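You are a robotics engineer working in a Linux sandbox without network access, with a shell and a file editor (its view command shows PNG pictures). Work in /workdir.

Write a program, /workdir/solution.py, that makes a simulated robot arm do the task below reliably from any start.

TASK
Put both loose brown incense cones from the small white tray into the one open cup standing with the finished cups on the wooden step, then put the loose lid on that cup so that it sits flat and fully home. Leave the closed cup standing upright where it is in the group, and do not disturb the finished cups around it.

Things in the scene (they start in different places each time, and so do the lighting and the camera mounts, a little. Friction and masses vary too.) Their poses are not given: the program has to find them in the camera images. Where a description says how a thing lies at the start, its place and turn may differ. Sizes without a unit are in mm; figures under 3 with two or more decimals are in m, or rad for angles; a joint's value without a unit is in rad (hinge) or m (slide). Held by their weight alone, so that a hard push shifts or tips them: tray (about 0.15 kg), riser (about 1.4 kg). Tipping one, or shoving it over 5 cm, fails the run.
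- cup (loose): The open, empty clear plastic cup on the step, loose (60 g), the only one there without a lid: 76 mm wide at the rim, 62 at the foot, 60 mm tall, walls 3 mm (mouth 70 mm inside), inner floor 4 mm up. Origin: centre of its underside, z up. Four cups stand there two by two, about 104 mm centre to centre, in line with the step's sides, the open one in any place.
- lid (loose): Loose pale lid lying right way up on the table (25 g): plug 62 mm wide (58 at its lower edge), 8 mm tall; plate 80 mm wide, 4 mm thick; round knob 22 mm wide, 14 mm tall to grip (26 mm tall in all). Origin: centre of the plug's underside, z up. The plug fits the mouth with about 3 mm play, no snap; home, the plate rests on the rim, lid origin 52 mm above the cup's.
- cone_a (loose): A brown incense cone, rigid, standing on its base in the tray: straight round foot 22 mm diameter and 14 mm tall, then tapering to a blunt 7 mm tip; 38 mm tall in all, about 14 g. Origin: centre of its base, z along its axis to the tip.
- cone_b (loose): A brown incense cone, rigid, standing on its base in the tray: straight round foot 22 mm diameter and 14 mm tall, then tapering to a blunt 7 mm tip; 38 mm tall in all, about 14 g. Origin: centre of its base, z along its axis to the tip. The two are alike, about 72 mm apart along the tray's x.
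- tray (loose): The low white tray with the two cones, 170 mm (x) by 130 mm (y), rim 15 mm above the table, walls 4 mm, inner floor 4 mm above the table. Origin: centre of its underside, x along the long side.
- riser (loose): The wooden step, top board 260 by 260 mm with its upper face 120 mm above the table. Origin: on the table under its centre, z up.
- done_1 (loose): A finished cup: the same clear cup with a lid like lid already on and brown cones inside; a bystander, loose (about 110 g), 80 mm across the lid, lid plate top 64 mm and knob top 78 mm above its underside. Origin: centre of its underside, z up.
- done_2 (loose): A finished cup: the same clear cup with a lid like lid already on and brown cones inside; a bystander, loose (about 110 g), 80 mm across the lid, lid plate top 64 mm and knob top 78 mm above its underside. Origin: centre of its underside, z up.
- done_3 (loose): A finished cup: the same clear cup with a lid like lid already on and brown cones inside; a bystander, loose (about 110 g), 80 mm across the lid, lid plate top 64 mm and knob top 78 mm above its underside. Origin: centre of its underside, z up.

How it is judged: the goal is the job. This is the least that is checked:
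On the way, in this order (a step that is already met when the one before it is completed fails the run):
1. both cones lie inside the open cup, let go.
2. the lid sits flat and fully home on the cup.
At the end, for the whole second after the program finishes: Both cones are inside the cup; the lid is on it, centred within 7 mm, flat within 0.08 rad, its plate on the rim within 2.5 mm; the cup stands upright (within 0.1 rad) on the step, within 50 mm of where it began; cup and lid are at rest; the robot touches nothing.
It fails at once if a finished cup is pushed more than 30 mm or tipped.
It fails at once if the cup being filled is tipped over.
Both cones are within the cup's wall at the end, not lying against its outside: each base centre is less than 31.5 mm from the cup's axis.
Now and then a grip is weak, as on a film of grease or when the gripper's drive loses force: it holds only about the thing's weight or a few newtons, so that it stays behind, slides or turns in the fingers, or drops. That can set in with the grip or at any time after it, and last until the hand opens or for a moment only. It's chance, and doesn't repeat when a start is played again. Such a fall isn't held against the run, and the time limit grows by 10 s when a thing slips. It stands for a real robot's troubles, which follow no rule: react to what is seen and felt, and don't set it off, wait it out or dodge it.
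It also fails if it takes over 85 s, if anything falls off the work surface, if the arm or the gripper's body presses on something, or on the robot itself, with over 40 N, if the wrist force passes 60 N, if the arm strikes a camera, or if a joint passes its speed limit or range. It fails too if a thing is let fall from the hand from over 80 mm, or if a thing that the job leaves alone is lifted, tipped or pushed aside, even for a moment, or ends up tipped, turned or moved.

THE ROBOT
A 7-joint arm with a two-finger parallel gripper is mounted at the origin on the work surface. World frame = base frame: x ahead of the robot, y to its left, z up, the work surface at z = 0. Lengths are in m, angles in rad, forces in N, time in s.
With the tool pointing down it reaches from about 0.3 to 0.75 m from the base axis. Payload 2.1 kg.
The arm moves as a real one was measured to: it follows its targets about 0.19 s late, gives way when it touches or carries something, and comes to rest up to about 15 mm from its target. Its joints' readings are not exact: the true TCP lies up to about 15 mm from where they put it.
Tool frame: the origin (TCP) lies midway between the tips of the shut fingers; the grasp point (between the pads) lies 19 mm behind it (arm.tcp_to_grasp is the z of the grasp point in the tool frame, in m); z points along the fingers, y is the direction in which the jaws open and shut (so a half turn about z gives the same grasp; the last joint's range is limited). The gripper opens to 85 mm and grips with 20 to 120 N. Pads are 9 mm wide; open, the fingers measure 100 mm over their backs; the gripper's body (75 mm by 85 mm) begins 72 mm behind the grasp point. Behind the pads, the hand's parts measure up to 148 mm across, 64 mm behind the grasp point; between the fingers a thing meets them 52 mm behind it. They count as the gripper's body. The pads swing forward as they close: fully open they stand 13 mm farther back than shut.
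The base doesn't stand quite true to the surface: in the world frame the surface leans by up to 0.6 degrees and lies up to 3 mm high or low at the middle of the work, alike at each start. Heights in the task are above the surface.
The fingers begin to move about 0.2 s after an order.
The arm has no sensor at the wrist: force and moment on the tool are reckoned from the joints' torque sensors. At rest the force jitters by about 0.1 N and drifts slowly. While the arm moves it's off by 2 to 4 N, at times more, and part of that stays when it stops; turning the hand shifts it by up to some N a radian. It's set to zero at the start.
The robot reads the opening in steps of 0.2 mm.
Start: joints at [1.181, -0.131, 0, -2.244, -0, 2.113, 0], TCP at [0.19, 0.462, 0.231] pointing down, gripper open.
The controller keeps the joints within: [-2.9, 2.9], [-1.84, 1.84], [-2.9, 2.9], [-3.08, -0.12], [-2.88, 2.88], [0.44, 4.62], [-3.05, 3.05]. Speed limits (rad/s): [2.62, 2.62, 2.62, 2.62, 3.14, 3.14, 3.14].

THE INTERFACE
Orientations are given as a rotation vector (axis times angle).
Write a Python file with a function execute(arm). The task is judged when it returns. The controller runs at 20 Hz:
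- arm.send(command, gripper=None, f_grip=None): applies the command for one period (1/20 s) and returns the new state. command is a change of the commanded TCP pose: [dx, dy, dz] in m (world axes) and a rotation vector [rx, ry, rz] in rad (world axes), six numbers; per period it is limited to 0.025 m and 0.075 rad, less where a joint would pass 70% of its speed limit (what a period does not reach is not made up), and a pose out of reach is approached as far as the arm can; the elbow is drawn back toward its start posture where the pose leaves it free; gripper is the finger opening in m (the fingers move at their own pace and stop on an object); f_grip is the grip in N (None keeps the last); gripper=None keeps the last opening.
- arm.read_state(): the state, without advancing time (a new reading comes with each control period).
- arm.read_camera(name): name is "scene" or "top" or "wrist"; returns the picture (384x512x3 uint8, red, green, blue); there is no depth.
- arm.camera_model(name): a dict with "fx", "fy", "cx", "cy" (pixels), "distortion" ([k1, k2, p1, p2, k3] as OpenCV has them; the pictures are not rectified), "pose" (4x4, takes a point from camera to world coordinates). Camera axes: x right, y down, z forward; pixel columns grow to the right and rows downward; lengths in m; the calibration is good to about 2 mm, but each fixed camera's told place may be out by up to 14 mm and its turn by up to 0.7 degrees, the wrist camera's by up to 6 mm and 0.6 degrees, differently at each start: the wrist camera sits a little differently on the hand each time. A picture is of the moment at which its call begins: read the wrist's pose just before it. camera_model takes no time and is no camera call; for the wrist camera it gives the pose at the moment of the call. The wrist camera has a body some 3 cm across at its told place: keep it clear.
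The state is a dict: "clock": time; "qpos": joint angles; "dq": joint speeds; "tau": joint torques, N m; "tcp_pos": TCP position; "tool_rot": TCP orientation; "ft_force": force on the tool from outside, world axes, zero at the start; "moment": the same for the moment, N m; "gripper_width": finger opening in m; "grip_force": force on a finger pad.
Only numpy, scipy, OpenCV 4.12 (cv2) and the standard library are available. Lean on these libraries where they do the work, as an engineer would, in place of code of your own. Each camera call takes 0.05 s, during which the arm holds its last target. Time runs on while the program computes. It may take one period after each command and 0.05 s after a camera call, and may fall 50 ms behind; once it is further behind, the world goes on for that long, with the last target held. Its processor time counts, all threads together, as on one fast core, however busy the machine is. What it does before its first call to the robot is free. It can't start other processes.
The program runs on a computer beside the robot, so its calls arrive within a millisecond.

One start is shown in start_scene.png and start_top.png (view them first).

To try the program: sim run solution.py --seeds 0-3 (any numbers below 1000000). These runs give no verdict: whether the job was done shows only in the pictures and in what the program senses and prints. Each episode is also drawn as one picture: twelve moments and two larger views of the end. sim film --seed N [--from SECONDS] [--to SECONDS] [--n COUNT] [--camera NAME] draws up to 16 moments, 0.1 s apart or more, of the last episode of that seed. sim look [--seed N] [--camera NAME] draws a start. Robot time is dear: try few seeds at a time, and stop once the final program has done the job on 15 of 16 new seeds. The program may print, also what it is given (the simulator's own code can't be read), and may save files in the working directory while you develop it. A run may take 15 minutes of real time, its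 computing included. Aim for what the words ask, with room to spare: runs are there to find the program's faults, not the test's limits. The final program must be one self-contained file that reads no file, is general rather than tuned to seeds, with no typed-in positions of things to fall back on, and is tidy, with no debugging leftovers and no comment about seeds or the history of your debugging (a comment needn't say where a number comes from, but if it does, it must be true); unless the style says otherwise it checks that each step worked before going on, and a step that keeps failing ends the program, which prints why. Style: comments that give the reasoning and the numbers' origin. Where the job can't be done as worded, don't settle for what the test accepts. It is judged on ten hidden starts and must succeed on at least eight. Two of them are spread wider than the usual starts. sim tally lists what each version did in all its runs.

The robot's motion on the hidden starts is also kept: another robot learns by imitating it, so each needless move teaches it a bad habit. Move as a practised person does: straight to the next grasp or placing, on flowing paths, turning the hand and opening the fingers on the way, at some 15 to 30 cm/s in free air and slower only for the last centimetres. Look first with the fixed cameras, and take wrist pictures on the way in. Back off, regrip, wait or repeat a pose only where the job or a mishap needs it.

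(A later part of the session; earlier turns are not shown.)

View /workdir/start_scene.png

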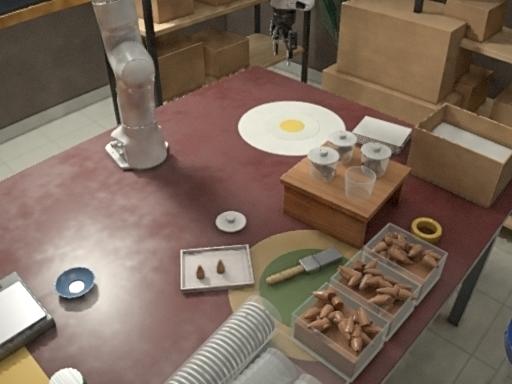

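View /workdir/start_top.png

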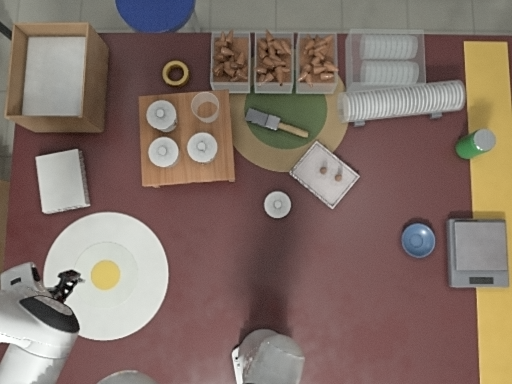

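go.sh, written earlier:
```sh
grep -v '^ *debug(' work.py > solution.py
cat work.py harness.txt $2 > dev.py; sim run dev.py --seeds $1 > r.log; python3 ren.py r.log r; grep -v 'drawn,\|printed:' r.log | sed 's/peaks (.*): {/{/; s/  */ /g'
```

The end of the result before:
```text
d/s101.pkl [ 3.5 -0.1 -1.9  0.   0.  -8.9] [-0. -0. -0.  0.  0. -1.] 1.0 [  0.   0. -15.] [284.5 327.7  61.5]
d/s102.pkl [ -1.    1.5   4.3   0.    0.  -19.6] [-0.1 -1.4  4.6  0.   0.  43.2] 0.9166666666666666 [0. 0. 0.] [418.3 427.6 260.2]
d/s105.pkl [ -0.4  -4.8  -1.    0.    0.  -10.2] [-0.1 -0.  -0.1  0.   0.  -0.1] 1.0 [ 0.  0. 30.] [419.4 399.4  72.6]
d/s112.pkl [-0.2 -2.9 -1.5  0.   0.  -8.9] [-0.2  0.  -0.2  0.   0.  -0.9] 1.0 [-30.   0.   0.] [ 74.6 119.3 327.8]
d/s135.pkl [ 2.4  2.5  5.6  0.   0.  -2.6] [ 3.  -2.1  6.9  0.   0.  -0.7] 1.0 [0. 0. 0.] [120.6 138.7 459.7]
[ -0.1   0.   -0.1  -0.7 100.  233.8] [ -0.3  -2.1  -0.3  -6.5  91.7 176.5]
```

```bash
cd /workdir && cat go.sh && cat harness.txt && cat work.py
```

```text
grep -v '^ *debug(' work.py > solution.py
cat work.py harness.txt $2 > dev.py; sim run dev.py --seeds $1 > r.log; python3 ren.py r.log r; grep -v 'drawn,\|printed:' r.log | sed 's/peaks (.*): {/{/; s/  */ /g'

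import pickle as _p
np.set_printoptions(precision=4,suppress=True,linewidth=200)
class _Log:
    def __init__(s,arm): s.a=arm; s.log=[]; s.pics=[]
    def __getattr__(s,n): return getattr(s.a,n)
    def send(s,c,gripper=None,f_grip=None):
        gripper=_tamper(s,gripper)
        st=s.a.send(c,gripper=gripper,f_grip=f_grip); s.log.append((np.array(c),gripper,st)); return st
    def read_camera(s,n):
        st=s.a.read_state(); m=s.a.camera_model(n); im=s.a.read_camera(n); s.pics.append((n,st,m,im)); return im
def _tamper(s,g): return g
_ex=execute
def execute(arm):
    key='%06d'%(abs(arm.camera_model('top')['pose'][0,3])*1e9%1e6); print(key)
    L=_Log(arm); L.key=int(key)
    try: _ex(L)
    finally:
        for n in ('top','scene','wrist'): L.read_camera(n)
        _p.dump(dict(log=L.log,pics=L.pics),open('/workdir/d/r%s.pkl'%key,'wb'))
def debug(*a):
    print(*[('%s s%.2f/%.2f'%(np.round(x.pose*1e3,1),x.support,x.visible) if isinstance(x,Fit) else np.round(x*(1 if a[0]=='lean' else 1e3),1) if isinstance(x,np.ndarray) else round(x,4) if isinstance(x,float) else x) for x in a])
"""Put two incense cones into the open cup on the step and close it with the loose lid.

The top camera finds everything to within some 3 cm.  The wrist camera, calibrated against
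the fingertips it can see, then measures each target on the way in by fitting the thing's
known outline to the picture.  Hand and target are so measured in one frame, and the errors
of the joint readings and of the camera mounts drop out.

Lengths are in m.  Sizes of things and of the gripper are those of the task description.
A pose is six numbers: position and rotation vector.
"""
import itertools
from collections import namedtuple

import cv2
import numpy as np
from scipy.spatial.transform import Rotation

cv2.setNumThreads(1)  # all threads' time is charged, so more of them gain nothing

UP = np.array([0.0, 0.0, 1.0])
PERIOD = 0.05

STEP_TOP, STEP_HALF = 0.120, 0.130
CUP_HEIGHT, CUP_FLOOR, CUP_PITCH = 0.060, 0.004, 0.104
TRAY_FLOOR = 0.004
LID_PLUG, LID_PLATE_TOP, LID_RADIUS = 0.008, 0.012, 0.040

GRIP_FORCE = 30.0  # N, over 100 times the lid's weight
OPEN_TO_PICK = 0.046  # 12 mm to spare on each side of the 22 mm foot or knob
OPEN_IN_CUP = 0.026  # just enough to let go: opened wider, the fingers could wedge in the cup
CONE_GRIP = 0.005  # fingertips above the base: 9 mm of the straight foot lie between the pads
LID_GRIP = LID_PLATE_TOP + 0.004  # 10 mm of the knob do
TRAVEL_HEIGHT = 0.250  # the knobs reach 0.198, and a held lid hangs 16 mm below the fingertips
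CONTACT = 6.0  # N; a sudden rise of this size is more than the force reading's error in motion
TRIES = 4


class GiveUp(Exception):
    """A step cannot be done; the text says why."""


class Mishap(Exception):
    """The thing being fetched is not where it should be, on the table or in the hand."""


# ---------------------------------------------------------------- geometry

def rotation(rotvec):
    return cv2.Rodrigues(np.array(rotvec, float))[0]


def pose_at(position, yaw=0.0):
    return np.r_[position, 0.0, 0.0, yaw]


def frame(position, rotvec):
    matrix = np.eye(4)
    matrix[:3, :3], matrix[:3, 3] = rotation(rotvec), position
    return matrix


def place(points, pose):
    return points @ rotation(pose[3:]).T + pose[:3]


def orientation(attitude):
    """The tool's axes for an attitude: tilt about world x and y, and yaw, from pointing down."""
    return rotation([attitude[0], attitude[1], 0]) @ rotation(attitude[2] * UP) @ np.diag([1.0, -1.0, -1.0])


def wrap(angle):
    return (angle + np.pi) % (2 * np.pi) - np.pi


def heading(yaw):
    return np.array([np.cos(yaw), np.sin(yaw), 0.0])


def bearing(vector):
    return np.arctan2(vector[1], vector[0])


def apart(a, b):
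    """Horizontal distance."""
    return np.hypot(a[0] - b[0], a[1] - b[1])


def in_reach(point):
    return 0.27 < np.hypot(point[0], point[1]) < 0.79


def ring(radius, z, count):
    angle = np.arange(count) * 2 * np.pi / count
    return np.c_[radius * np.cos(angle), radius * np.sin(angle), np.full(count, z)]


def box(xs, ys, zs):
    return np.array(list(itertools.product(xs, ys, zs)), float)


# ---------------------------------------------------------------- pictures

class View:
    """A picture, the camera that took it, and a mask of the pixels that are not hidden."""

    def __init__(self, image, model, pose):
        self.image = image
        self.clear = np.ones((384, 512), np.uint8)
        self.K = np.array([[model["fx"], 0, model["cx"]], [0, model["fy"], model["cy"]], [0, 0, 1]])
        self.distortion = np.asarray(model["distortion"], float)
        self.R, self.eye = pose[:3, :3], pose[:3, 3]

    def project(self, points):
        # By hand: cv2.projectPoints also works out Jacobians, too slow for whole maps.
        # These lenses have radial distortion only; its polynomial folds back far outside
        # the picture, hence the cap on the radius.
        p = (points - self.eye) @ self.R
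        n = p[..., :2] / np.maximum(p[..., 2:], 1e-3)
        r2 = np.minimum(n[..., :1] ** 2 + n[..., 1:] ** 2, 1.2)
        k1, k2 = self.distortion[:2]
        return n * (1 + r2 * (k1 + k2 * r2)) * self.K.diagonal()[:2] + self.K[:2, 2]

    def colours(self, pixels):
        return cv2.remap(self.image, pixels.astype(np.float32), None, cv2.INTER_LINEAR,
                         borderMode=cv2.BORDER_REPLICATE).astype(np.float32)

    def sees(self, pixels):
        return cv2.remap(self.clear, pixels.astype(np.float32), None, cv2.INTER_NEAREST) > 0

    def hide(self, points):
        cv2.fillConvexPoly(self.clear, cv2.convexHull(self.project(points).astype(np.int32)), 0)


def paleness(rgb):
    return np.minimum(np.minimum(rgb[..., 0], rgb[..., 1]), rgb[..., 2])


def brightness(rgb):
    return rgb[..., 0] + rgb[..., 1] + rgb[..., 2] + 20  # the 20 keeps ratios calm in the dark


def warmth(rgb):
    """Red over the weaker other colour, free of the lighting: 0 for white, about 0.2 for brown."""
    return (rgb[..., 0] - np.minimum(rgb[..., 1], rgb[..., 2])) / brightness(rgb)


def is_brown(rgb):
    """Brown has more green than blue; the table's red has not."""
    return (warmth(rgb) > 0.03) & (rgb[..., 1] - rgb[..., 2] > 0.007 * brightness(rgb))


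# Cues: from the colours just inside, on and just outside an outline, how well it fits there.
# Each is scaled so that a clear edge of its kind gives 1 or more.

def pale_edge(inside, on, outside):
    return (paleness(inside) - paleness(outside)) / 35


def white_edge(inside, on, outside):
    """Pale against darker and more coloured: a white thing's own grey shading counts for less."""
    colour = [np.ptp(rgb, axis=-1) / brightness(rgb) for rgb in (inside, outside)]
    return 0.4 * pale_edge(inside, on, outside) + (colour[1] - colour[0]) / 0.25


def dark_edge(inside, on, outside):
    return np.log(brightness(outside) / brightness(inside)) / 0.2


def brown_edge(inside, on, outside):
    """A cone on the tray.  Lit from behind it is greyish, so darkness counts a little too."""
    darker = np.clip(0.4 * dark_edge(inside, on, outside), 0, 0.3)
    return (warmth(inside) - warmth(outside)) / 0.06 + darker


def wood_edge(inside, on, outside):
    """The step is both yellower and more strongly coloured than the table."""
    tint = [(rgb[..., 1] - rgb[..., 2]) / brightness(rgb) + warmth(rgb) / 2 for rgb in (inside, outside)]
    return (tint[0] - tint[1]) / 0.06


def any_edge(inside, on, outside):
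    """For a cone on any ground: mainly a change of hue, which shadows do not make; on wood, shading."""
    a, b = brightness(inside), brightness(outside)
    hue = np.abs(inside / a[..., None] - outside / b[..., None]).sum(axis=-1)
    return hue / 0.07 + np.minimum(np.abs(a - b) / (a + b) / 0.2, 0.3)


def clear_band(inside, on, outside):
    """The cup's rim is a thin band that washes the colour out of the wood behind it."""
    return (0.6 * warmth(outside) + 0.4 * warmth(inside) - warmth(on)) / 0.04


def bright_band(inside, on, outside):
    """From afar the rim is one pixel wide and its colour is smeared, but it is also a pale line."""
    return clear_band(inside, on, outside) + (paleness(on) - np.maximum(paleness(inside), paleness(outside))) / 20


# hull: vertices of a convex body; gap: pixels from the outline to the cue's outer samples;
# slack: pixels by which a true edge may miss the outline.
Shape = namedtuple("Shape", "hull cue gap slack")


class Fit(namedtuple("Fit", "pose support visible", defaults=[1.0])):
    """support, visible: the shares of the whole outline that were confirmed and were in view."""

    @property
    def sound(self):
        return self.visible > 0.35 and self.support > 0.6 * self.visible


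STEP = Shape(box((-STEP_HALF, STEP_HALF), (-STEP_HALF, STEP_HALF), (STEP_TOP,)), wood_edge, 1.5, 1.5)
TRAY = Shape(box((-0.085, 0.085), (-0.065, 0.065), (0, 0.015)), white_edge, 1.0, 1.0)
# The plate is a many-sided polygon, so its mean radius is a little under 40 mm.
LID = Shape(np.vstack([ring(0.0397, z, 40) for z in (LID_PLUG, LID_PLATE_TOP)]), pale_edge, 1.0, 1.0)
# Origin at the rim's centre; the middle of the wall, again as a polygon.
RIM = Shape(ring(0.0362, 0, 48), clear_band, 4.0, 1.0)
FAR_RIM = Shape(RIM.hull, bright_band, 1.0, 1.0)
# A cone's glossy flanks mirror the tray, which eats some pixels off its brown.
CONE = Shape(np.vstack([ring(0.011, 0, 16), ring(0.011, 0.014, 16), ring(0.0035, 0.038, 8)]),
             brown_edge, 1.5, 4.0)
STRAY_CONE = Shape(CONE.hull, any_edge, 1.5, 3.0)
# Origin on the ground under the foot, x toward the tip.  It may rest on its foot (level) or
# on its taper (tip 0.3 rad down); the model lies between the two.
LYING_CONE = Shape(place(CONE.hull - 0.010 * UP, np.array([0, 0, 0.0115, 0, np.pi / 2 + 0.2, 0])), any_edge, 1.5, 3.0)

# Which of a pose's numbers a fit may change.
SLIDE, SHIFT, SLIDE_TURN, SHIFT_TURN, SHIFT_TILT = [0, 1], [0, 1, 2], [0, 1, 5], [0, 1, 2, 5], [0, 1, 2, 3, 4]


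def silhouette(view, hull, pose, count):
    """Evenly spaced points on a convex body's outline, and tangents, in the body's frame."""
    p = (place(hull, pose) - view.eye) @ view.R
    flat = p[:, :2] / p[:, 2:]
    order = cv2.convexHull(1000 * flat.astype(np.float32), returnPoints=False)[:, 0]
    order = np.r_[order, order[0]]
    arc = np.r_[0, np.cumsum(np.linalg.norm(np.diff(flat[order], axis=0), axis=1))]
    at = (np.arange(count) + 0.5) / count * arc[-1]
    k = np.searchsorted(arc, at) - 1
    side = hull[order[k + 1]] - hull[order[k]]
    points = hull[order[k]] + side * ((at - arc[k]) / (arc[k + 1] - arc[k]))[:, None]
    return points, side / np.linalg.norm(side, axis=1, keepdims=True)


def trace(view, edge, pose, free):
    """Pixels of an outline, their outward normals, and their motion with the free numbers."""
    points, tangents = edge
    pixels = view.project(place(points, pose))
    along = view.project(place(points + 1e-3 * tangents, pose)) - pixels
    normals = np.c_[along[:, 1], -along[:, 0]] / np.linalg.norm(along, axis=1, keepdims=True)
    motion = [(view.project(place(points, pose + 1e-4 * e)) - pixels) / 1e-4 for e in np.eye(6)[free]]
    return pixels, normals, np.stack(motion, -1)


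def evidence(view, cue, pixels, step):
    return cue(view.colours(pixels - step), view.colours(pixels), view.colours(pixels + step))


def sweep(view, shape, pose, span, step, edge=None):
    """The best horizontal shift of a pose on a grid of +-span."""
    pixels, normals, motion = trace(view, edge or silhouette(view, shape.hull, pose, 40), pose, SLIDE)
    axis = np.arange(-span, span + step / 2, step)
    shifts = np.stack(np.meshgrid(axis, axis), -1).reshape(-1, 2)
    at = pixels + (shifts @ motion.reshape(-1, 2).T).reshape(len(shifts), -1, 2)
    gap = max(shape.gap + 1.2, 0.9 * step * np.abs(motion).max())  # no edge may fall between two shifts
    votes = np.clip(evidence(view, shape.cue, at, gap * normals), -1, 1)
    score = (votes * view.sees(at)).mean(axis=1)
    return Fit(pose + np.r_[shifts[score.argmax()], 0, 0, 0, 0], score.max())


def refine(view, shape, pose, free, edge=None, count=96, reaches=(6, 4, 3, 3)):
    """Pull an outline onto the nearest edges, to a fraction of a pixel.

    Reweighted least squares on the linearised problem: it fits into one control period.
    """
    pose = pose.copy()
    for reach in reaches:  # pixels searched to either side
        pixels, normals, motion = trace(view, edge or silhouette(view, shape.hull, pose, count), pose, free)
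        offsets = np.arange(-reach, reach + 0.1, 0.5)
        at = pixels + offsets[:, None, None] * normals
        profile = cv2.GaussianBlur(evidence(view, shape.cue, at, shape.gap * normals), (3, 3), 0)
        k = np.clip(profile.argmax(axis=0), 1, len(offsets) - 2)
        before, peak, after = (profile[k + d, np.arange(len(k))] for d in (-1, 0, 1))
        miss = offsets[k] + 0.5 * np.clip(0.5 * (after - before) / np.maximum(2 * peak - before - after, 1e-6), -1, 1)
        visible = view.sees(at).all(axis=0)
        trust = np.clip(peak, 0, 1) * visible
        A = np.einsum("ni,nij->nj", normals, motion)
        change = np.zeros(len(free))
        for scale in np.maximum((reach, reach / 2, 1, 1), shape.slack):
            weight = trust / (1 + ((miss - A @ change) / scale) ** 2) ** 2
            # The small damping term leaves alone whatever the picture says nothing about.
            change = np.linalg.solve(A.T @ (A * weight[:, None]) + 100 * np.eye(len(free)), A.T @ (weight * miss))
        pose[free] += change
    return Fit(pose, np.mean((np.abs(miss - A @ change) < shape.slack) & (trust > 0.25)), visible.mean())


def best(fits):
    return max(fits, key=lambda fit: fit.support)


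def locate(view, shape, guess, span, free):
    return refine(view, shape, sweep(view, shape, guess, span, max(span / 17, 0.001)).pose, free)


def find_cone(view, spot, span):
    """The shape and fit of a cone near a spot, whether it stands or lies."""
    guesses = [(STRAY_CONE, 0.0, SLIDE)] + [(LYING_CONE, yaw, SLIDE_TURN) for yaw in np.arange(12) * np.pi / 6]
    found = []
    for shape, yaw, free in guesses:
        fit = refine(view, shape, sweep(view, shape, pose_at(spot, yaw), span, 0.002).pose, free, count=48)
        # Ranked by how much of the outline has cone inside it and ground outside.
        pixels, normals, _ = trace(view, silhouette(view, shape.hull, fit.pose, 48), fit.pose, free)
        inside, outside = (view.colours((pixels + d * normals)[None]) for d in (-3, 2))
        found.append((np.mean(np.minimum(any_edge(inside, None, outside), 1) * is_brown(inside)), shape, fit))
    rank, shape, fit = max(found, key=lambda entry: entry[0])
    debug('rank', rank, found[0][0])
    return shape, fit if rank > 0.4 else fit._replace(support=0.0)
< truncated lines 341-813 >
...elf.step_distance(points), np.maximum(height - STEP_TOP + 0.006, 0)) - 0.006]
        for cup in self.finished + [self.rim]:
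            radial = np.linalg.norm(points[:, :2] - cup[:2], axis=1)
            gaps.append(np.maximum(radial - LID_RADIUS, points[:, 2] - self.rim[2] - 0.004) - 0.006)
        local = (points - self.tray[:3]) @ rotation(self.tray[3:])
        from_wall = np.abs((np.abs(local[:, :2]) - [0.083, 0.063]).max(axis=1)) - 0.002
        gaps.append(np.maximum(from_wall - 0.002, height - 0.016))
        return np.min(gaps)

    def plan_grasp(self, thing):
        """Upright, untwisted and low if there is room; else the least departure that makes room."""
        near, far = hand_parts(OPEN_TO_PICK)
        # The whole line that the fingertips sweep, so that no wall gets between the jaws.
        tips = box((-0.005, 0.005), np.linspace(-0.031, 0.031, 22), (0,))
        points = np.vstack([tips] + near[2:] + far)
        ahead = bearing(thing.pose)
        turns = [(turn, 0.0) for turn in np.arange(-6, 7) * np.pi / 12]
        tilts = [np.zeros(3), *ring(0.2, 0, 8), *ring(0.35, 0, 12), *ring(0.5, 0, 12)]
        if thing.shape is LID:
            heights, tilts = [LID_GRIP], [np.cross(UP, rotation(thing.pose[3:])[:, 2])]
        elif thing.shape is LYING_CONE:
            # Across the axis; the closing jaws square up a cone that lies somewhat askew.  Beside
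            # a wall of the tray the grip must be high, at the very middle of the cone.
            turns = [(wrap(thing.pose[5] + flip + skew - ahead), 3 * abs(skew))
                     for flip in (0, np.pi) for skew in (0, -0.3, 0.3, -0.6, 0.6)]
            heights = [0.004, 0.0125]
        else:
            heights = [CONE_GRIP]
        options = [(abs(turn) + cost + 8 * np.linalg.norm(tilt) + 400 * height, height, tilt + (ahead + turn) * UP)
                   for turn, cost in turns if abs(turn) < 2.5 for tilt in tilts for height in heights]
        for _, thing.grip_height, attitude in sorted(options, key=lambda option: option[0]):
            at = points @ orientation(attitude).T + thing.grip
            if at[:, 2].min() > thing.pose[2] - 0.001 and self.room(at) > 0:
                return attitude
        raise GiveUp(f"there is no room to grip the {thing.name} without pushing a cup, the step or the tray")

    # ------------------------------------------------------------ measuring on the way

    def measure_tray(self, view):
        """The tray gives the cones' height; its first sight also ties the two cameras together."""
        first = self.top_error is None
        fit = locate(view, TRAY, self.tray, 0.05 if first else 0.01, SHIFT_TURN)
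        debug('tray', fit)
        if not fit.sound:
            return
        shift = fit.pose[:3] - self.tray[:3]
        self.tray = fit.pose
        for cone in self.cones:
            if cone.shape is CONE and not self.in_place(cone):
                cone.pose[:3] += shift
        if first:
            self.top_error = shift
            for position in self.finished + [self.rim, self.step[:3], self.lid.pose[:3]]:
                position += shift

    @staticmethod
    def measure(thing, view, span):
        """Only the lid is large enough to tell its height by its size."""
        free = SHIFT if thing.shape is LID else SLIDE_TURN if thing.shape is LYING_CONE else SLIDE
        fit = locate(view, thing.shape, thing.pose, span, free)
        debug('thing', fit)
        if fit.sound:
            thing.pose = fit.pose
        return fit.sound

    def measure_rim(self, view):
        fit = locate(view, RIM, pose_at(self.rim), 0.015 if self.rim_seen else 0.035, SHIFT)
        debug('rim', fit, self.hand.position)
        if not (fit.sound and abs(fit.pose[2] - self.rim[2]) < (0.007 if self.rim_seen else 0.015)):
            return False
        self.rim, self.rim_seen = fit.pose[:3], True
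        return True

    def leave_cup(self, move):
        """On the way out, the empty hand has the best view of the cup: see that it still stands."""
        hand = self.hand
        self.leaving_cup = False
        for height in (0.02, 0.045):
            move.run(lambda: hand.position[2] > self.rim[2] + height)
            hand.opening = OPEN_TO_PICK
            if self.measure_rim(hand.look()):
                return
        self.rim_seen = False

    def hover_at_cup(self):
        """Look for a cup that was missed on the way, from beside it so that nothing held hides it."""
        aside = 0.10 * heading(bearing(self.rim) - np.pi / 2) + 0.03 * heading(bearing(self.rim))
        self.rim_seen = False
        for spot in (self.rim + aside, self.rim - aside):
            self.move(np.r_[spot[:2], TRAVEL_HEIGHT + 0.02], bearing(self.rim) * UP).finish(0.005)
            if self.measure_rim(self.hand.look()):
                return
        raise GiveUp("the open cup is not to be seen standing in its place")

    # ------------------------------------------------------------ picking and placing

    def pick(self, thing):
        hand = self.hand
        if not in_reach(thing.pose):
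            raise GiveUp(f"the {thing.name} lies out of reach")
        attitude = self.plan_grasp(thing)
        move = self.move(thing.grip, attitude, fall=0.11, creep=0.02)
        if self.leaving_cup:
            self.leave_cup(move)
        hand.opening = OPEN_TO_PICK
        # The first picture finds the thing as soon as the fingers no longer hide it (for a cone,
        # its tray); the second, from close by, is the exact one.
        landmark = (TRAY, self.tray) if thing.shape is CONE else (thing.shape, thing.pose)
        move.run_to_within(0.105, lambda: move.left < 0.17 and hand.would_see(*landmark) > 0.8)
        if thing.shape is CONE:
            self.measure_tray(hand.look())
        else:
            self.measure(thing, hand.look(), 0.035)
        move.aim(thing.grip)
        move.run_to_within(0.07)
        view = hand.look()
        if thing.shape is CONE:
            self.measure_tray(view)
        seen = self.measure(thing, view, 0.016)
        move.aim(thing.grip)
        if not seen:
            raise Mishap("it is not where it was")
        move.finish(0.002)
        hand.close()

    def put_cone(self, cone):
        """Let a cone go inside the cup, to one side so that both rest on the floor, under the plug."""
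        hand = self.hand
        yaw = bearing(self.rim)
        side = heading(yaw) * (-1 if cone is self.cones[0] else 1)
        if cone.shape is LYING_CONE:
            # Crosswise; its middle is 9 mm tipward of the grip.  Off centre along the jaws,
            # the fingers have room for only 14 mm of depth.
            yaw += np.copysign(np.pi / 2, wrap(hand.attitude[2] - bearing(hand.position)))
            tipward = heading(yaw) * np.sign(np.cos(cone.pose[5] - hand.attitude[2]))
            middle, offset, lie = -0.009 * tipward - 0.014 * UP, 0.010 * side, bearing(tipward)
        else:
            # The floor's radius is 28 mm: 14.5 mm out, a foot clears the wall by 2.5 mm and its
            # neighbour by 7.  The fingers widen 24 mm behind their tips, which limits the depth.
            middle, offset, lie = -0.024 * UP, 0.0145 * side, 0.0
        held = place(1.15 * cone.shape.hull, pose_at(-cone.grip_height * UP, lie))
        # A cone that has turned in the fingers may catch on the rim; it then gets the whole mouth.
        for slot in (middle + offset, middle):
            move = self.move(self.rim + slot, yaw * UP, fall=0.10, creep=0.042)
            # Look as soon as enough of the rim shows; again from close by if that was far off or failed.
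            move.run_to_within(0.06, lambda: move.left < 0.13 and hand.would_see(RIM, pose_at(self.rim), held) > 0.6)
            seen = self.measure_rim(hand.look(held))
            move.aim(self.rim + slot)
            if move.left > 0.09 or not seen:
                move.run_to_within(0.06 if seen else 0.05)
                seen |= self.measure_rim(hand.look(held))
                move.aim(self.rim + slot)
            if not (seen or self.rim_seen):
                hand.brake()
                self.hover_at_cup()
                move = self.move(self.rim + slot, yaw * UP, fall=0.10, creep=0.042)
            move.finish(0.003)
            # Still gripped and down in the mouth, it can only end up inside.
            if self.in_mouth(hand.position):
                hand.release(OPEN_IN_CUP, trim=not move.landed)
                self.settle_in_cup(cone)
                return
            Move(hand, [hand.wanted + 0.06 * UP], hand.attitude).run()
        raise GiveUp("the cone does not go into the cup")

    def in_mouth(self, point):
        return apart(point, self.rim) < 0.022 and point[2] < self.rim[2] - 0.004

    def settle_in_cup(self, cone):
        cone.pose = pose_at(self.rim - (CUP_HEIGHT - CUP_FLOOR) * UP)
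        self.leaving_cup = apart(self.hand.position, self.rim) < 0.05

    def put_lid(self, lid):
        hand = self.hand
        if not self.rim_seen:
            self.hover_at_cup()
        # From the lid's origin to the fingertips; measured again in case it has slid.
        grip = LID_GRIP * UP
        seat = self.rim - (LID_PLUG + 0.001) * UP  # 1 mm low, so that it surely rests on the rim
        move = self.move(seat + grip, bearing(self.rim) * UP, fall=0.075, creep=0.028)
        move.run_to_within(0.055)
        fit = locate(hand.look(), LID, pose_at(hand.position - grip), 0.008, SHIFT)
        debug('held', hand.position - fit.pose[:3], fit)
        if fit.sound:
            grip = hand.position - fit.pose[:3]
        move.aim(seat + grip)
        move.finish(0.002)
        hand.release(OPEN_TO_PICK, trim=False)
        lid.pose = pose_at(seat)
        self.move(hand.wanted + 0.07 * UP, hand.attitude).run()
        fit = locate(hand.look(), LID, lid.pose, 0.02, SHIFT_TILT)
        debug('seated', fit.pose[:3] - self.rim, fit)
        if fit.sound:
            lid.pose = fit.pose
        if not (fit.sound and self.in_place(lid)):
            self.rim_seen = False
            raise Mishap("it is not home on the cup")

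    def in_place(self, thing):
        offset = thing.pose[:3] - self.rim
        if thing.shape is not LID:
            return np.linalg.norm(offset[:2]) < 0.03 and -CUP_HEIGHT - 0.01 < offset[2] < -0.02
        # With its plug caught on the rim it would be 0.11 rad askew, 4 mm high and 6 mm off centre.
        return (np.linalg.norm(offset[:2]) < 0.007 and -0.008 < offset[2] + LID_PLUG < 0.003
                and np.linalg.norm(thing.pose[3:5]) < 0.07)

    # ------------------------------------------------------------ after a mishap

    def ground(self, point, thing):
        """The height at which a thing would come to lie at this place."""
        if thing is self.lid and apart(point, self.rim) < 0.045:
            return self.rim[2] - LID_PLUG
        if min(apart(point, cup) for cup in self.finished) < LID_RADIUS - 0.005:
            return self.rim[2] + LID_PLATE_TOP - LID_PLUG
        if self.step_distance(point) == 0:
            return self.rim[2] - CUP_HEIGHT
        local = (point - self.tray[:3]) @ rotation(self.tray[3:])
        return self.tray[2] + TRAY_FLOOR * np.all(np.abs(local[:2]) < [0.081, 0.061])

    def look_down(self, spot):
        hand = self.hand
        # The camera sees best a little on the base's side of the fingers.
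        above = spot + 0.02 * heading(bearing(spot)) + 0.11 * UP
        if self.step_distance(above) < 0.07:
            above[2] = TRAVEL_HEIGHT
        hand.opening = OPEN_TO_PICK
        self.move(above, bearing(spot) * UP).finish(0.01)
        hand.wait(0.5, lambda: np.linalg.norm(hand.position - above) < 0.004)  # in dim light, motion blurs
        return hand.look()

    def spot_at(self, thing, spot):
        """Look down at a spot, and take the thing's new pose if it is there."""
        view = self.look_down(spot)
        if thing is self.lid:
            for lid in self.finished:
                if lid[2] + 0.01 > spot[2]:
                    view.hide(place(1.1 * LID.hull, pose_at(lid)))
            # It may lie propped up on something.
            shape, fit = LID, best(locate(view, LID, pose_at(spot + z * UP), 0.04, SHIFT_TILT) for z in (0, 0.02, 0.04))
        else:
            shape, fit = find_cone(view, spot, 0.028)
        debug('spot', spot, fit, shape is LYING_CONE)
        if fit.sound:
            thing.shape, thing.pose = shape, fit.pose
        return fit.sound

    def find_again(self, thing, lost_at):
        """Look first where the thing most likely is, then over the whole table."""
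        hand, is_lid = self.hand, thing is self.lid
        if is_lid and apart(lost_at, self.rim) < 0.05:
            if self.spot_at(thing, self.rim - LID_PLUG * UP):
                return
        elif not is_lid and self.in_mouth(lost_at - 0.02 * UP):  # it fell from 16 mm above the rim at most
            hand.opening = OPEN_IN_CUP
            return self.settle_in_cup(thing)
        elif np.linalg.norm(lost_at - thing.grip) < 0.13 and self.spot_at(thing, thing.pose[:3]):
            return
        # With the arm back at its start, the top picture differs from the first only by what moved.
        hand.opening = OPEN_TO_PICK
        self.move(self.home, bearing(self.home) * UP).finish(0.01)
        view = hand.overhead()
        places = find_newcomers(self.first_picture, view, is_lid)
        if is_lid:  # one that has hardly moved makes no change, but shows as at the start
            places = [fit.pose[:3] + LID_PLATE_TOP * UP for fit in find_lids(view, 0.0, 1) if fit.support > 0.7] + places
        cup_changed = False
        for seen in places:
            # Down the camera's ray to the first thing that carries; what lies there is seen 12 mm higher.
            for spot in np.linspace(seen + (view.eye - seen) * 0.2 / (view.eye - seen)[2], seen - 0.01 * UP, 60):
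                spot += (0 if self.top_error is None else self.top_error) - 0.012 * UP
                if spot[2] <= self.ground(spot, thing):
                    break
            spot[2] = self.ground(spot, thing)
            if not is_lid and apart(spot, self.rim) < 0.045:
                cup_changed = True
            elif in_reach(spot) and self.spot_at(thing, spot):
                return
        # Cones in the cup, brown on wood, cannot be counted reliably; so this is by elimination.
        if cup_changed and apart(lost_at, self.rim) < 0.08:
            print("The cone fell over the cup and lies nowhere else: taken to be inside.")
            return self.settle_in_cup(thing)
        if not self.spot_at(thing, thing.pose[:3]):  # it may never have left its place
            raise GiveUp(f"the {thing.name} is lost: it is nowhere to be seen within reach")


def execute(arm):
    try:
        Job(arm).run()
        print("Both cones are in the cup and its lid is home.")
    except GiveUp as reason:
        print("Stopped:", reason)
```

```bash
cd /workdir && sed -n 300,560p work.py
```

```bash
cd /workdir && sed -n 560,800p work.py
```

```text
def locate(view, shape, guess, span, free):
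    return refine(view, shape, sweep(view, shape, guess, span, max(span / 17, 0.001)).pose, free)


def find_cone(view, spot, span):
    """The shape and fit of a cone near a spot, whether it stands or lies."""
    guesses = [(STRAY_CONE, 0.0, SLIDE)] + [(LYING_CONE, yaw, SLIDE_TURN) for yaw in np.arange(12) * np.pi / 6]
    found = []
    for shape, yaw, free in guesses:
        fit = refine(view, shape, sweep(view, shape, pose_at(spot, yaw), span, 0.002).pose, free, count=48)
        # Ranked by how much of the outline has cone inside it and ground outside.
        pixels, normals, _ = trace(view, silhouette(view, shape.hull, fit.pose, 48), fit.pose, free)
        inside, outside = (view.colours((pixels + d * normals)[None]) for d in (-3, 2))
        found.append((np.mean(np.minimum(any_edge(inside, None, outside), 1) * is_brown(inside)), shape, fit))
    rank, shape, fit = max(found, key=lambda entry: entry[0])
    debug('rank', rank, found[0][0])
    return shape, fit if rank > 0.4 else fit._replace(support=0.0)


# ---------------------------------------------------------------- survey from the top camera

CELL = 0.003  # about one pixel of the top camera
MAP_X, MAP_Y = np.arange(0.15, 0.82, CELL), np.arange(-0.68, 0.68, CELL)  # the arm's reach and a margin
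MAP_GRID = np.stack(np.meshgrid(MAP_X, MAP_Y, [0.0], indexing="ij"), -1)[:, :, 0].astype(np.float32)


def plan_view(view, z):
    """The picture redrawn as a true-to-scale map of the plane at height z."""
    return view.colours(view.project(MAP_GRID + z * UP))


def ring_kernel(radius, size):
    return cv2.circle(np.zeros((2 * size + 1,) * 2, np.uint8), (size, size), round(radius / CELL), 1)


def peaks(score, count, spacing):
    score, found = cv2.GaussianBlur(score, (0, 0), 1.0), []
    for _ in range(count):
        i, j = np.unravel_index(score.argmax(), score.shape)
        found.append(Fit(pose_at(MAP_GRID[i, j]), score[i, j]))
        cv2.circle(score, (int(j), int(i)), round(spacing / CELL), -np.inf, -1)
    return found


def find_lids(view, z, count):
    """The best lids with their origin at height z: colourless discs, paler than all around."""
    plan = plan_view(view, z + LID_PLATE_TOP)
    pad, spokes = 16, 16
    pale = np.pad(paleness(plan), pad, mode="edge")

    def shifted(offset):
        i, j = np.rint(offset[:2] / CELL).astype(int) + pad
        return pale[i:i + len(MAP_X), j:j + len(MAP_Y)]

    # Each spoke's vote is capped, so that one strong edge cannot stand in for a whole circle.
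    votes = sum(np.clip(shifted(0.035 * d) - shifted(0.045 * d), -50, 50) for d in ring(1, 0, spokes))
    score = votes / (50 * spokes) - 4 * cv2.blur(np.abs(warmth(plan)), (17, 17))
    return [Fit(fit.pose + pose_at(z * UP), fit.support) for fit in peaks(score, count, 0.05)]


def find_cups(view):
    """The three finished lids, the middle one first, and the open cup's rim."""
    lids = [fit.pose[:3] for fit in find_lids(view, STEP_TOP + CUP_HEIGHT - LID_PLUG, 5)]

    def misfit(trio):
        corner, a, b = trio
        return (abs(apart(corner, a) - CUP_PITCH) + abs(apart(corner, b) - CUP_PITCH)
                + abs(apart(a, b) - CUP_PITCH * np.sqrt(2)))

    # The lids come best first, so the first trio that forms a corner is taken.
    for trio in itertools.combinations(lids, 3):
        corner, a, b = min(itertools.permutations(trio), key=misfit)
        if misfit((corner, a, b)) < 0.04:
            # The open cup stands up to some 4 cm off the square's fourth corner.
            guess = pose_at(a + b - corner + LID_PLUG * UP)
            return [corner, a, b], sweep(view, FAR_RIM, guess, 0.055, 0.002).pose[:3]
    raise GiveUp("the three finished cups are not to be seen")


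def find_step(view, lids):
    """The step's pose; the cups stand roughly around its middle, in line with its sides."""
    _, a, b = lids
    guess = pose_at((a + b) * [0.5, 0.5, 0], bearing(a - b) + np.pi / 4)
    return locate(view, STEP, guess, 0.03, SLIDE_TURN).pose


def find_tray(view):
    """The tray and its cones: two brown spots on white with the tray's outline around them."""
    plan = plan_view(view, 0.018)  # half-way up a cone
    warm = cv2.GaussianBlur(warmth(plan), (0, 0), 1.0)
    around = ring_kernel(0.027, 10)
    on_white = np.clip(cv2.filter2D(paleness(plan), -1, around / around.sum()) / 140, 0, 1) ** 2
    spots = [fit.pose[:3] for fit in peaks((warm - cv2.dilate(warm, around)) * on_white, 8, 0.025)]
    for a, b in itertools.combinations(spots, 2):
        if not 0.035 < apart(a, b) < 0.11:
            continue
        guesses = [pose_at((a + b) / 2, bearing(a - b) + turn) for turn in np.arange(-0.72, 0.73, 0.09)]
        rough = best(sweep(view, TRAY, guess, 0.028, 0.004) for guess in guesses)
        tray = refine(view, TRAY, rough.pose, SLIDE_TURN)
        if tray.support > 0.6:
            return tray.pose, [a + TRAY_FLOOR * UP, b + TRAY_FLOOR * UP]
    raise GiveUp("no tray with two cones is to be seen")


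def find_newcomers(before, now, pale):
    """Places on the table's plane where something pale (lid) or brown (cone) has turned up."""
    old, new = (cv2.GaussianBlur(plan_view(view, 0.012), (0, 0), 1.0) for view in (before, now))
    old *= np.median(brightness(new) / brightness(old))  # the exposure may have changed
    change = np.abs(new - old).sum(axis=-1) / brightness(new)
    if pale:
        # Even on the white tray it changes the picture by a tenth.
        score, size = np.minimum(change / 0.1, 1) * (warmth(new) < 0.04), 0.020
    else:
        score, size = np.minimum(change / 0.2, 1) * is_brown(new), 0.007
    score[MAP_X < 0.25] = 0  # the arm itself
    found = peaks(cv2.GaussianBlur(score, (0, 0), size / CELL), 4, 5 * size)
    debug('newcomers', *found)
    return [fit.pose[:3] + 0.012 * UP for fit in found if fit.support > 0.45]


# ---------------------------------------------------------------- the arm

def hand_parts(width):
    """The hand as boxes in the tool frame: the parts the wrist camera sees, and body and camera.

    Sizes of the former (fingertips, fingers, two pairs of links, palm) are read off its pictures.
    """
    sections = ((0.006, (-0.001, 0.009), (0.001, -0.040)), (0.010, (0, 0.016), (-0.024, -0.050)),
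                (0.012, (0, 0.034), (-0.045, -0.090)), (0.012, (0, 0.050), (-0.070, -0.090)))
    jaws = [box((-half, half), [side * (width / 2 + y) for y in ys], zs)
            for half, ys, zs in sections for side in (1, -1)]
    palm = box((-0.019, 0.019), (-0.043, 0.043), (-0.095, -0.1))
    return jaws + [palm], [box((-0.038, 0, 0.038), (-0.043, 0, 0.043), (-0.091, -0.13, -0.17)),
                  box((-0.09,), (-0.005, 0.03), (-0.155, -0.19))]


class Hand:
    """The tool, steered by a wanted position and attitude, and the cameras."""

    def __init__(self, arm):
        self.arm = arm
        self.state = arm.read_state()
        self.wanted, self.velocity = self.position.copy(), np.zeros(3)
        self.sent, self.sent_axes = self.position.copy(), rotation(self.state["tool_rot"])
        self.attitude = bearing(self.sent_axes[:, 0]) * UP
        self.opening, self.holding = None, False
        self.lead, self.sag = np.zeros(3), np.zeros(3)
        self.lagging = [self.sent] * 4
        self.usual_force = self.state["ft_force"][2]
        self.lens = arm.camera_model("wrist")
        self.mount = np.linalg.inv(frame(self.position, self.state["tool_rot"])) @ self.lens["pose"]

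    @property
    def position(self):
        return self.state["tcp_pos"]

    @property
    def width(self):
        return self.state["gripper_width"]

    @property
    def touching(self):
        return self.state["ft_force"][2] - self.usual_force > CONTACT

    @property
    def correction(self):
        """Turns the reported orientation into the true one.

        Wrist pictures of the level tray show this arm's hand leaning about 1.5 degrees out of
        the arm's plane, at every start and unknown to the joint readings.
        """
        return rotation(np.radians(1.5) * heading(bearing(self.position)))

    @property
    def frame(self):
        matrix = frame(self.position, self.state["tool_rot"])
        matrix[:3, :3] = self.correction @ matrix[:3, :3]
        return matrix

    def sync(self):
        """Read the state and run a model of the arm's lag up to now.

        The model (two periods' delay, then two poles) is fitted to recorded moves.
        """
        before, self.state = self.state["clock"], self.arm.read_state()
        for _ in range(round((self.state["clock"] - before) / PERIOD)):
            queued, due, last, older = self.lagging
            self.lagging = [self.sent - self.lead, queued, 0.15 * due + 1.45 * last - 0.6 * older, last]

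    def tick(self, trim=True):
        """One period toward the wanted pose; raises Mishap if a held thing is gone."""
        self.sync()
        self.usual_force += 0.1 * (self.state["ft_force"][2] - self.usual_force)
        # Shoulder and elbow trail more than the other joints, which bends the path toward or
        # away from the base; lead them by as much (factors fitted to recorded moves).
        out = heading(bearing(self.wanted))
        rise = self.velocity[2]
        self.lead = self.lead + 0.2 * (out * (0.085 * self.velocity @ out - 0.045 * rise) + 0.026 * rise * UP - self.lead)
        # What is left unexplained is sag from friction and load, and is added back; not so in
        # contact (trim off), where that would only build up force.
        if trim:
            self.sag = np.clip(self.sag + 0.4 * (self.position - self.lagging[2] - self.sag), -0.025, 0.025)
        # Steps stay under the controller's limits, so that their sum is the commanded pose.
        step = self.wanted + self.lead - self.sag - self.sent
        step *= min(1.0, 0.02 / (np.linalg.norm(step) + 1e-9))
        error = Rotation.from_matrix(self.correction.T @ orientation(self.attitude) @ self.sent_axes.T).as_rotvec()
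        turn = np.clip(error, [-0.02, -0.02, -0.065], [0.02, 0.02, 0.065])
        self.sent, self.sent_axes = self.sent + step, rotation(turn) @ self.sent_axes
        self.arm.send(np.r_[step, turn], gripper=self.opening, f_grip=GRIP_FORCE)
        self.sync()
        if self.holding and self.width < 0.004:  # less than even a cone's tip
            raise Mishap("it slipped out of the fingers")

    def wait(self, seconds, until=lambda: False, trim=True):
        self.velocity = np.zeros(3)
        for _ in range(round(seconds / PERIOD)):
            if until():
                break
            self.tick(trim)

    def brake(self):
        """Come smoothly to rest out of an abandoned move."""
        while np.linalg.norm(self.velocity) > 0.03:
            self.velocity = self.velocity * (1 - min(1.0, 0.05 / np.linalg.norm(self.velocity)))
            self.wanted = self.wanted + self.velocity * PERIOD
            self.tick()

    def close(self):
        """Grip; the order goes out at once, and the arm settles during the fingers' 0.2 s delay."""
        self.opening = 0.0
        self.wait(0.3, trim=not self.touching)
        self.wait(0.6, lambda: self.width < 0.0225, trim=False)
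        self.wait(PERIOD, trim=False)
        debug('closed', self.state['clock'], self.width, self.state['grip_force'], self.position - self.wanted)
        # Foot and knob are 22 mm wide and read about 19.5 mm when squeezed; a cone caught
        # together with the tray's wall reads 23 mm.
        width = self.width
        if not 0.012 < width < 0.0225:
            self.opening = OPEN_TO_PICK
            self.wait(0.3, trim=False)
            raise Mishap(f"the fingers shut to {1000 * width:.0f} mm")
        self.holding = True

    def release(self, opening, trim):
        self.opening = opening
        self.wait(0.15, trim=trim)
        debug('release', self.state['clock'], self.width, self.position - self.wanted, trim)
        self.holding = False
        self.wait(1.5, lambda: self.width > OPEN_IN_CUP - 0.001, trim=False)
        if self.width < OPEN_IN_CUP - 0.003:
            raise GiveUp("the fingers do not open")

    def overhead(self):
        model = self.arm.camera_model("top")
        return View(self.arm.read_camera("top"), model, model["pose"])

    def wrist_view(self, image, held):
        """The wrist camera as it stands now, with the fingers and what they hold masked out."""
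        tool = self.frame
        view = View(image, self.lens, tool @ self.mount)
        for part in hand_parts(self.width)[0]:
```

```text
        for part in hand_parts(self.width)[0]:
            view.hide(part @ tool[:3, :3].T + tool[:3, 3])
        if held is not None:
            view.hide(held + self.position)
        return view

    def look(self, held=None):
        self.sync()
        return self.wrist_view(self.arm.read_camera("wrist"), held)

    def would_see(self, shape, pose, held=None):
        """The share of a thing's outline that a wrist picture taken now would show."""
        view = self.wrist_view(None, held)
        points, _ = silhouette(view, shape.hull, pose, 40)
        return view.sees(view.project(place(points, pose))[None]).mean()

    def calibrate(self):
        """Correct the wrist camera's mount from where it sees the fully open pads."""
        view = View(self.arm.read_camera("wrist"), self.lens, self.mount)
        pad, nominal = Shape(None, dark_edge, 1.0, 1.0), np.zeros(6)
        z = -0.0147  # open pads stand 13 mm back; 1.7 mm more makes seen and touched heights agree
        edges, seen = [], []
        for side in (1, -1):
            # Tip, inner edge and far edge of a pad; its widths are fitted to wrist pictures.
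            y = side * (self.width + 0.0005) / 2
            corners = np.array([[-0.004, y + side * 0.006, z], [-0.004, y, z], [0.004, y, z], [0.0035, y, z - 0.022]])
            sides = np.diff(corners, axis=0)
            points = (corners[:-1] + sides * np.linspace(0.2, 0.8, 10)[:, None, None]).reshape(-1, 3)
            edges.append((points, np.tile(side * sides / np.linalg.norm(sides, axis=1, keepdims=True), (10, 1))))
            # Each pad is first found on its own, where only all three edges together can match.
            seen.append(view.project(place(points, sweep(view, pad, nominal, 0.011, 0.0004, edges[-1]).pose)))
        both = tuple(np.vstack(part) for part in zip(*edges))
        pixels, _, motion = trace(view, both, nominal, SHIFT_TURN)
        rough = nominal.copy()
        rough[SHIFT_TURN] = np.linalg.lstsq(motion.reshape(-1, 4), (np.vstack(seen) - pixels).ravel(), rcond=None)[0]
        fit = refine(view, pad, rough, SHIFT_TURN, both, reaches=(2.5, 2))
        debug('pads', fit)
        if fit.support < 0.5:
            raise GiveUp("the wrist camera does not see the fingertips")
        self.mount = np.linalg.inv(frame(fit.pose[:3], fit.pose[3:])) @ self.mount


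class Move:
    """One flowing move along a polyline with rounded corners; its goal can be shifted under way.

    The last `creep` metres are slow, wait for the hand to line up, and end on contact.
    """

    CRUISE, SLOW, ACCELERATION, TURN_RATE = 0.28, 0.055, 0.65, 1.2

    def __init__(self, hand, corners, attitude, creep=0.0):
        self.hand, self.creep = hand, creep
        self.attitudes = hand.attitude, attitude
        self.path = self.rounded([hand.wanted] + corners)
        steps = np.linalg.norm(np.diff(self.path, axis=0), axis=1) + 1e-9
        arc = np.r_[0, np.cumsum(steps)]
        # Speed limits from cruise, bends, the slow stretch and both ends; then ramps between them.
        direction = np.diff(self.path, axis=0) / steps[:, None]
        bend = np.r_[0, np.linalg.norm(np.diff(direction, axis=0), axis=1) / steps[1:], 0]
        squared = np.minimum(self.CRUISE ** 2, 1.3 * self.ACCELERATION / (bend + 1e-6))
        squared[arc[-1] - arc < creep] = self.SLOW ** 2
        squared[[0, -1]] = 0.01 ** 2
        speed = np.sqrt((squared + 2 * self.ACCELERATION * np.abs(arc[:, None] - arc)).min(axis=1))
        self.times = np.r_[0, np.cumsum(2 * steps / (speed[1:] + speed[:-1]))]
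        # The turn takes 60 % of the time and peaks at 1.5 times its mean rate; tilting is slower.
        turn = np.abs((attitude - hand.attitude) * [3, 3, 1]).max()
        self.times *= max(1.0, 2.5 * turn / self.TURN_RATE / self.times[-1])
        self.time, self.pace, self.landed = 0.0, 1.0, False
        self.shift, self.eased = np.zeros(3), np.zeros((2, 3))

    @staticmethod
    def rounded(corners):
        """Points 2 mm apart on the polyline, its corners cut by parabolas."""
        points = [corners[0]]
        u = np.linspace(0, 1, 24)[:, None]
        for k in range(1, len(corners) - 1):
            legs = corners[k - 1] - corners[k], corners[k + 1] - corners[k]
            a, b = (corners[k] + leg * min(0.5, 0.07 / (np.linalg.norm(leg) + 1e-9)) for leg in legs)
            points.extend((1 - u) ** 2 * a + 2 * u * (1 - u) * corners[k] + u ** 2 * b)
        points = np.array(points + [corners[-1]])
        arc = np.r_[0, np.cumsum(np.linalg.norm(np.diff(points, axis=0), axis=1) + 1e-9)]
        at = np.linspace(0, arc[-1], int(arc[-1] / 0.002) + 3)
        return np.column_stack([np.interp(at, arc, column) for column in points.T])

    @property
    def goal(self):
        return self.path[-1] + self.shift

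    @property
    def left(self):
        return np.linalg.norm(self.hand.position - self.goal)

    def aim(self, goal):
        self.shift = goal - self.path[-1]

    def off_line(self):
        """The hand's distance from the line along which the move ends."""
        along = self.path[-1] - self.path[-2]
        return np.linalg.norm(np.cross(self.hand.position - self.goal, along)) / (np.linalg.norm(along) + 1e-9)

    def land(self):
        """On contact, end the move where the hand is."""
        if self.creep and self.hand.touching and not self.landed:
            self.hand.wanted, self.landed = self.hand.position.copy(), True
            debug('landed', self.hand.state['clock'], self.hand.position - self.goal)
        return self.landed

    def run(self, until=lambda: False):
        """Go on until the condition holds or the move is over."""
        hand = self.hand
        while not (until() or self.landed):
            if self.time >= self.times[-1] and np.linalg.norm(self.eased[1] - self.shift) < 3e-4:
                break
            pace = 1.0
            if np.linalg.norm(hand.wanted - self.goal) < self.creep:
                if self.land():
                    break
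                pace = np.clip((0.007 - self.off_line()) / 0.003, 0.15, 1.0)
            self.pace += 0.5 * (pace - self.pace)
            self.time += PERIOD * self.pace
            # A shift of the goal comes in through two lags, so the speed never jumps.
            self.eased[0] += 0.45 * (self.shift - self.eased[0])
            self.eased[1] += 0.45 * (self.eased[0] - self.eased[1])
            wanted = np.array([np.interp(self.time, self.times, c) for c in self.path.T]) + self.eased[1]
            hand.wanted, hand.velocity = wanted, (wanted - hand.wanted) / PERIOD
            # The hand turns between leaving one thing and nearing the next.
            u = np.clip((self.time / self.times[-1] - 0.12) / 0.6, 0, 1)
            hand.attitude = self.attitudes[0] + (self.attitudes[1] - self.attitudes[0]) * u * u * (3 - 2 * u)
            hand.tick()

    def run_to_within(self, distance, or_until=lambda: False):
        self.run(lambda: self.left < distance or or_until())

    def finish(self, tolerance):
        """Run to the end; if the hand is then still beside the goal, give it time to get there."""
        self.run()
        self.hand.wait(1.0, lambda: self.land() or self.off_line() < tolerance)


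# ---------------------------------------------------------------- the job

class Thing:
    """A cone or the lid: its shape as it lies now, its pose, and how high up the fingertips go."""

    def __init__(self, name, shape, pose):
        self.name, self.shape, self.pose, self.grip_height = name, shape, pose, None

    @property
    def grip(self):
        return place(self.grip_height * UP, self.pose)


class Job:
    def __init__(self, arm):
        self.hand = hand = Hand(arm)
        self.home = hand.position.copy()
        self.first_picture = hand.overhead()
        hand.calibrate()
        hand.opening = OPEN_TO_PICK
        self.finished, self.rim = find_cups(self.first_picture)
        self.step = find_step(self.first_picture, self.finished)
        self.tray, cones = find_tray(self.first_picture)
        self.cones = [Thing("cone", CONE, pose_at(cone)) for cone in cones]
        lid = find_lids(self.first_picture, 0.0, 1)[0]
        if lid.support < 0.55:
            raise GiveUp("the loose lid is not to be seen")
        self.lid = Thing("lid", LID, lid.pose)
        self.top_error = None  # from the top camera's frame to the hand's, once the tray is seen close up
        self.rim_seen = self.leaving_cup = False

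    def run(self):
        # The farther cone first: above it, the fingers hide less of the tray.
        self.cones.sort(key=lambda cone: -np.linalg.norm(cone.pose[:2]))
        for cone in self.cones:
            self.persist(cone, self.put_cone)
        self.persist(self.lid, self.put_lid)

    def persist(self, thing, put):
        """Fetch a thing and put it in its place; after a mishap, find it again and retry."""
        hand = self.hand
        for tries_left in reversed(range(TRIES)):
            try:
                self.pick(thing)
                put(thing)
                return
            except Mishap as mishap:
                print(f"{hand.state['clock']:.1f} s, {thing.name}: {mishap}")
                if not tries_left:
                    raise GiveUp(f"the {thing.name} failed {TRIES} times, last because {mishap}") from None
            lost_at = hand.position.copy()
            hand.holding = False
            hand.brake()
            self.find_again(thing, lost_at)
            if self.in_place(thing):
                return

    # ------------------------------------------------------------ the way

    def step_distance(self, points):
        local = (points - self.step[:3]) @ rotation(self.step[3:])
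        return np.linalg.norm(np.maximum(np.abs(local[..., :2]) - STEP_HALF, 0), axis=-1)

    def move(self, goal, attitude, fall=0.0, creep=0.0):
        """Out along the fingers, straight across, over the step where it is in the way, and in."""
        hand = self.hand
        start = hand.wanted
        last = goal - fall * orientation(attitude)[:, 2]
        among_things = start[2] < (0.23 if self.step_distance(start) < 0.06 else 0.07)
        first = start - 0.05 * among_things * orientation(hand.attitude)[:, 2]
        corners = [first, last]
        line = np.linspace(first, last, 60)
        near = line[self.step_distance(line) < 0.06]  # 60 mm: a held lid's radius and a margin
        if len(near) and apart(first, last) > 0.04:
            up, down = (np.r_[p[:2], TRAVEL_HEIGHT] for p in near[[0, -1]])
            # Corners that nearly coincide are merged, to keep the curve wide.
            corners = [first, up] if apart(first, up) > 0.04 else [np.r_[first[:2], max(first[2], TRAVEL_HEIGHT)]]
            corners += [down, last] if apart(down, last) > 0.04 else [np.r_[last[:2], max(last[2], TRAVEL_HEIGHT)]]
        kept = [start]
        for corner in corners + [goal]:
            if np.linalg.norm(corner - kept[-1]) > 0.001:
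                kept.append(corner)
        return Move(hand, kept[1:] or [goal], attitude, creep)

    def room(self, points):
        """By how much some points of the hand clear the step, the cups and the tray's walls.

        Less a margin: 6 mm for the step and the cups, whose places are known less well.
        """
        height = points[:, 2] - self.tray[2]
        gaps = [np.hypot(self.step_distance(points), np.maximum(height - STEP_TOP + 0.006, 0)) - 0.006]
        for cup in self.finished + [self.rim]:
            radial = np.linalg.norm(points[:, :2] - cup[:2], axis=1)
            gaps.append(np.maximum(radial - LID_RADIUS, points[:, 2] - self.rim[2] - 0.004) - 0.006)
        local = (points - self.tray[:3]) @ rotation(self.tray[3:])
        from_wall = np.abs((np.abs(local[:, :2]) - [0.083, 0.063]).max(axis=1)) - 0.002
        gaps.append(np.maximum(from_wall - 0.002, height - 0.016))
        return np.min(gaps)

    def plan_grasp(self, thing):
        """Upright, untwisted and low if there is room; else the least departure that makes room."""
        near, far = hand_parts(OPEN_TO_PICK)
```

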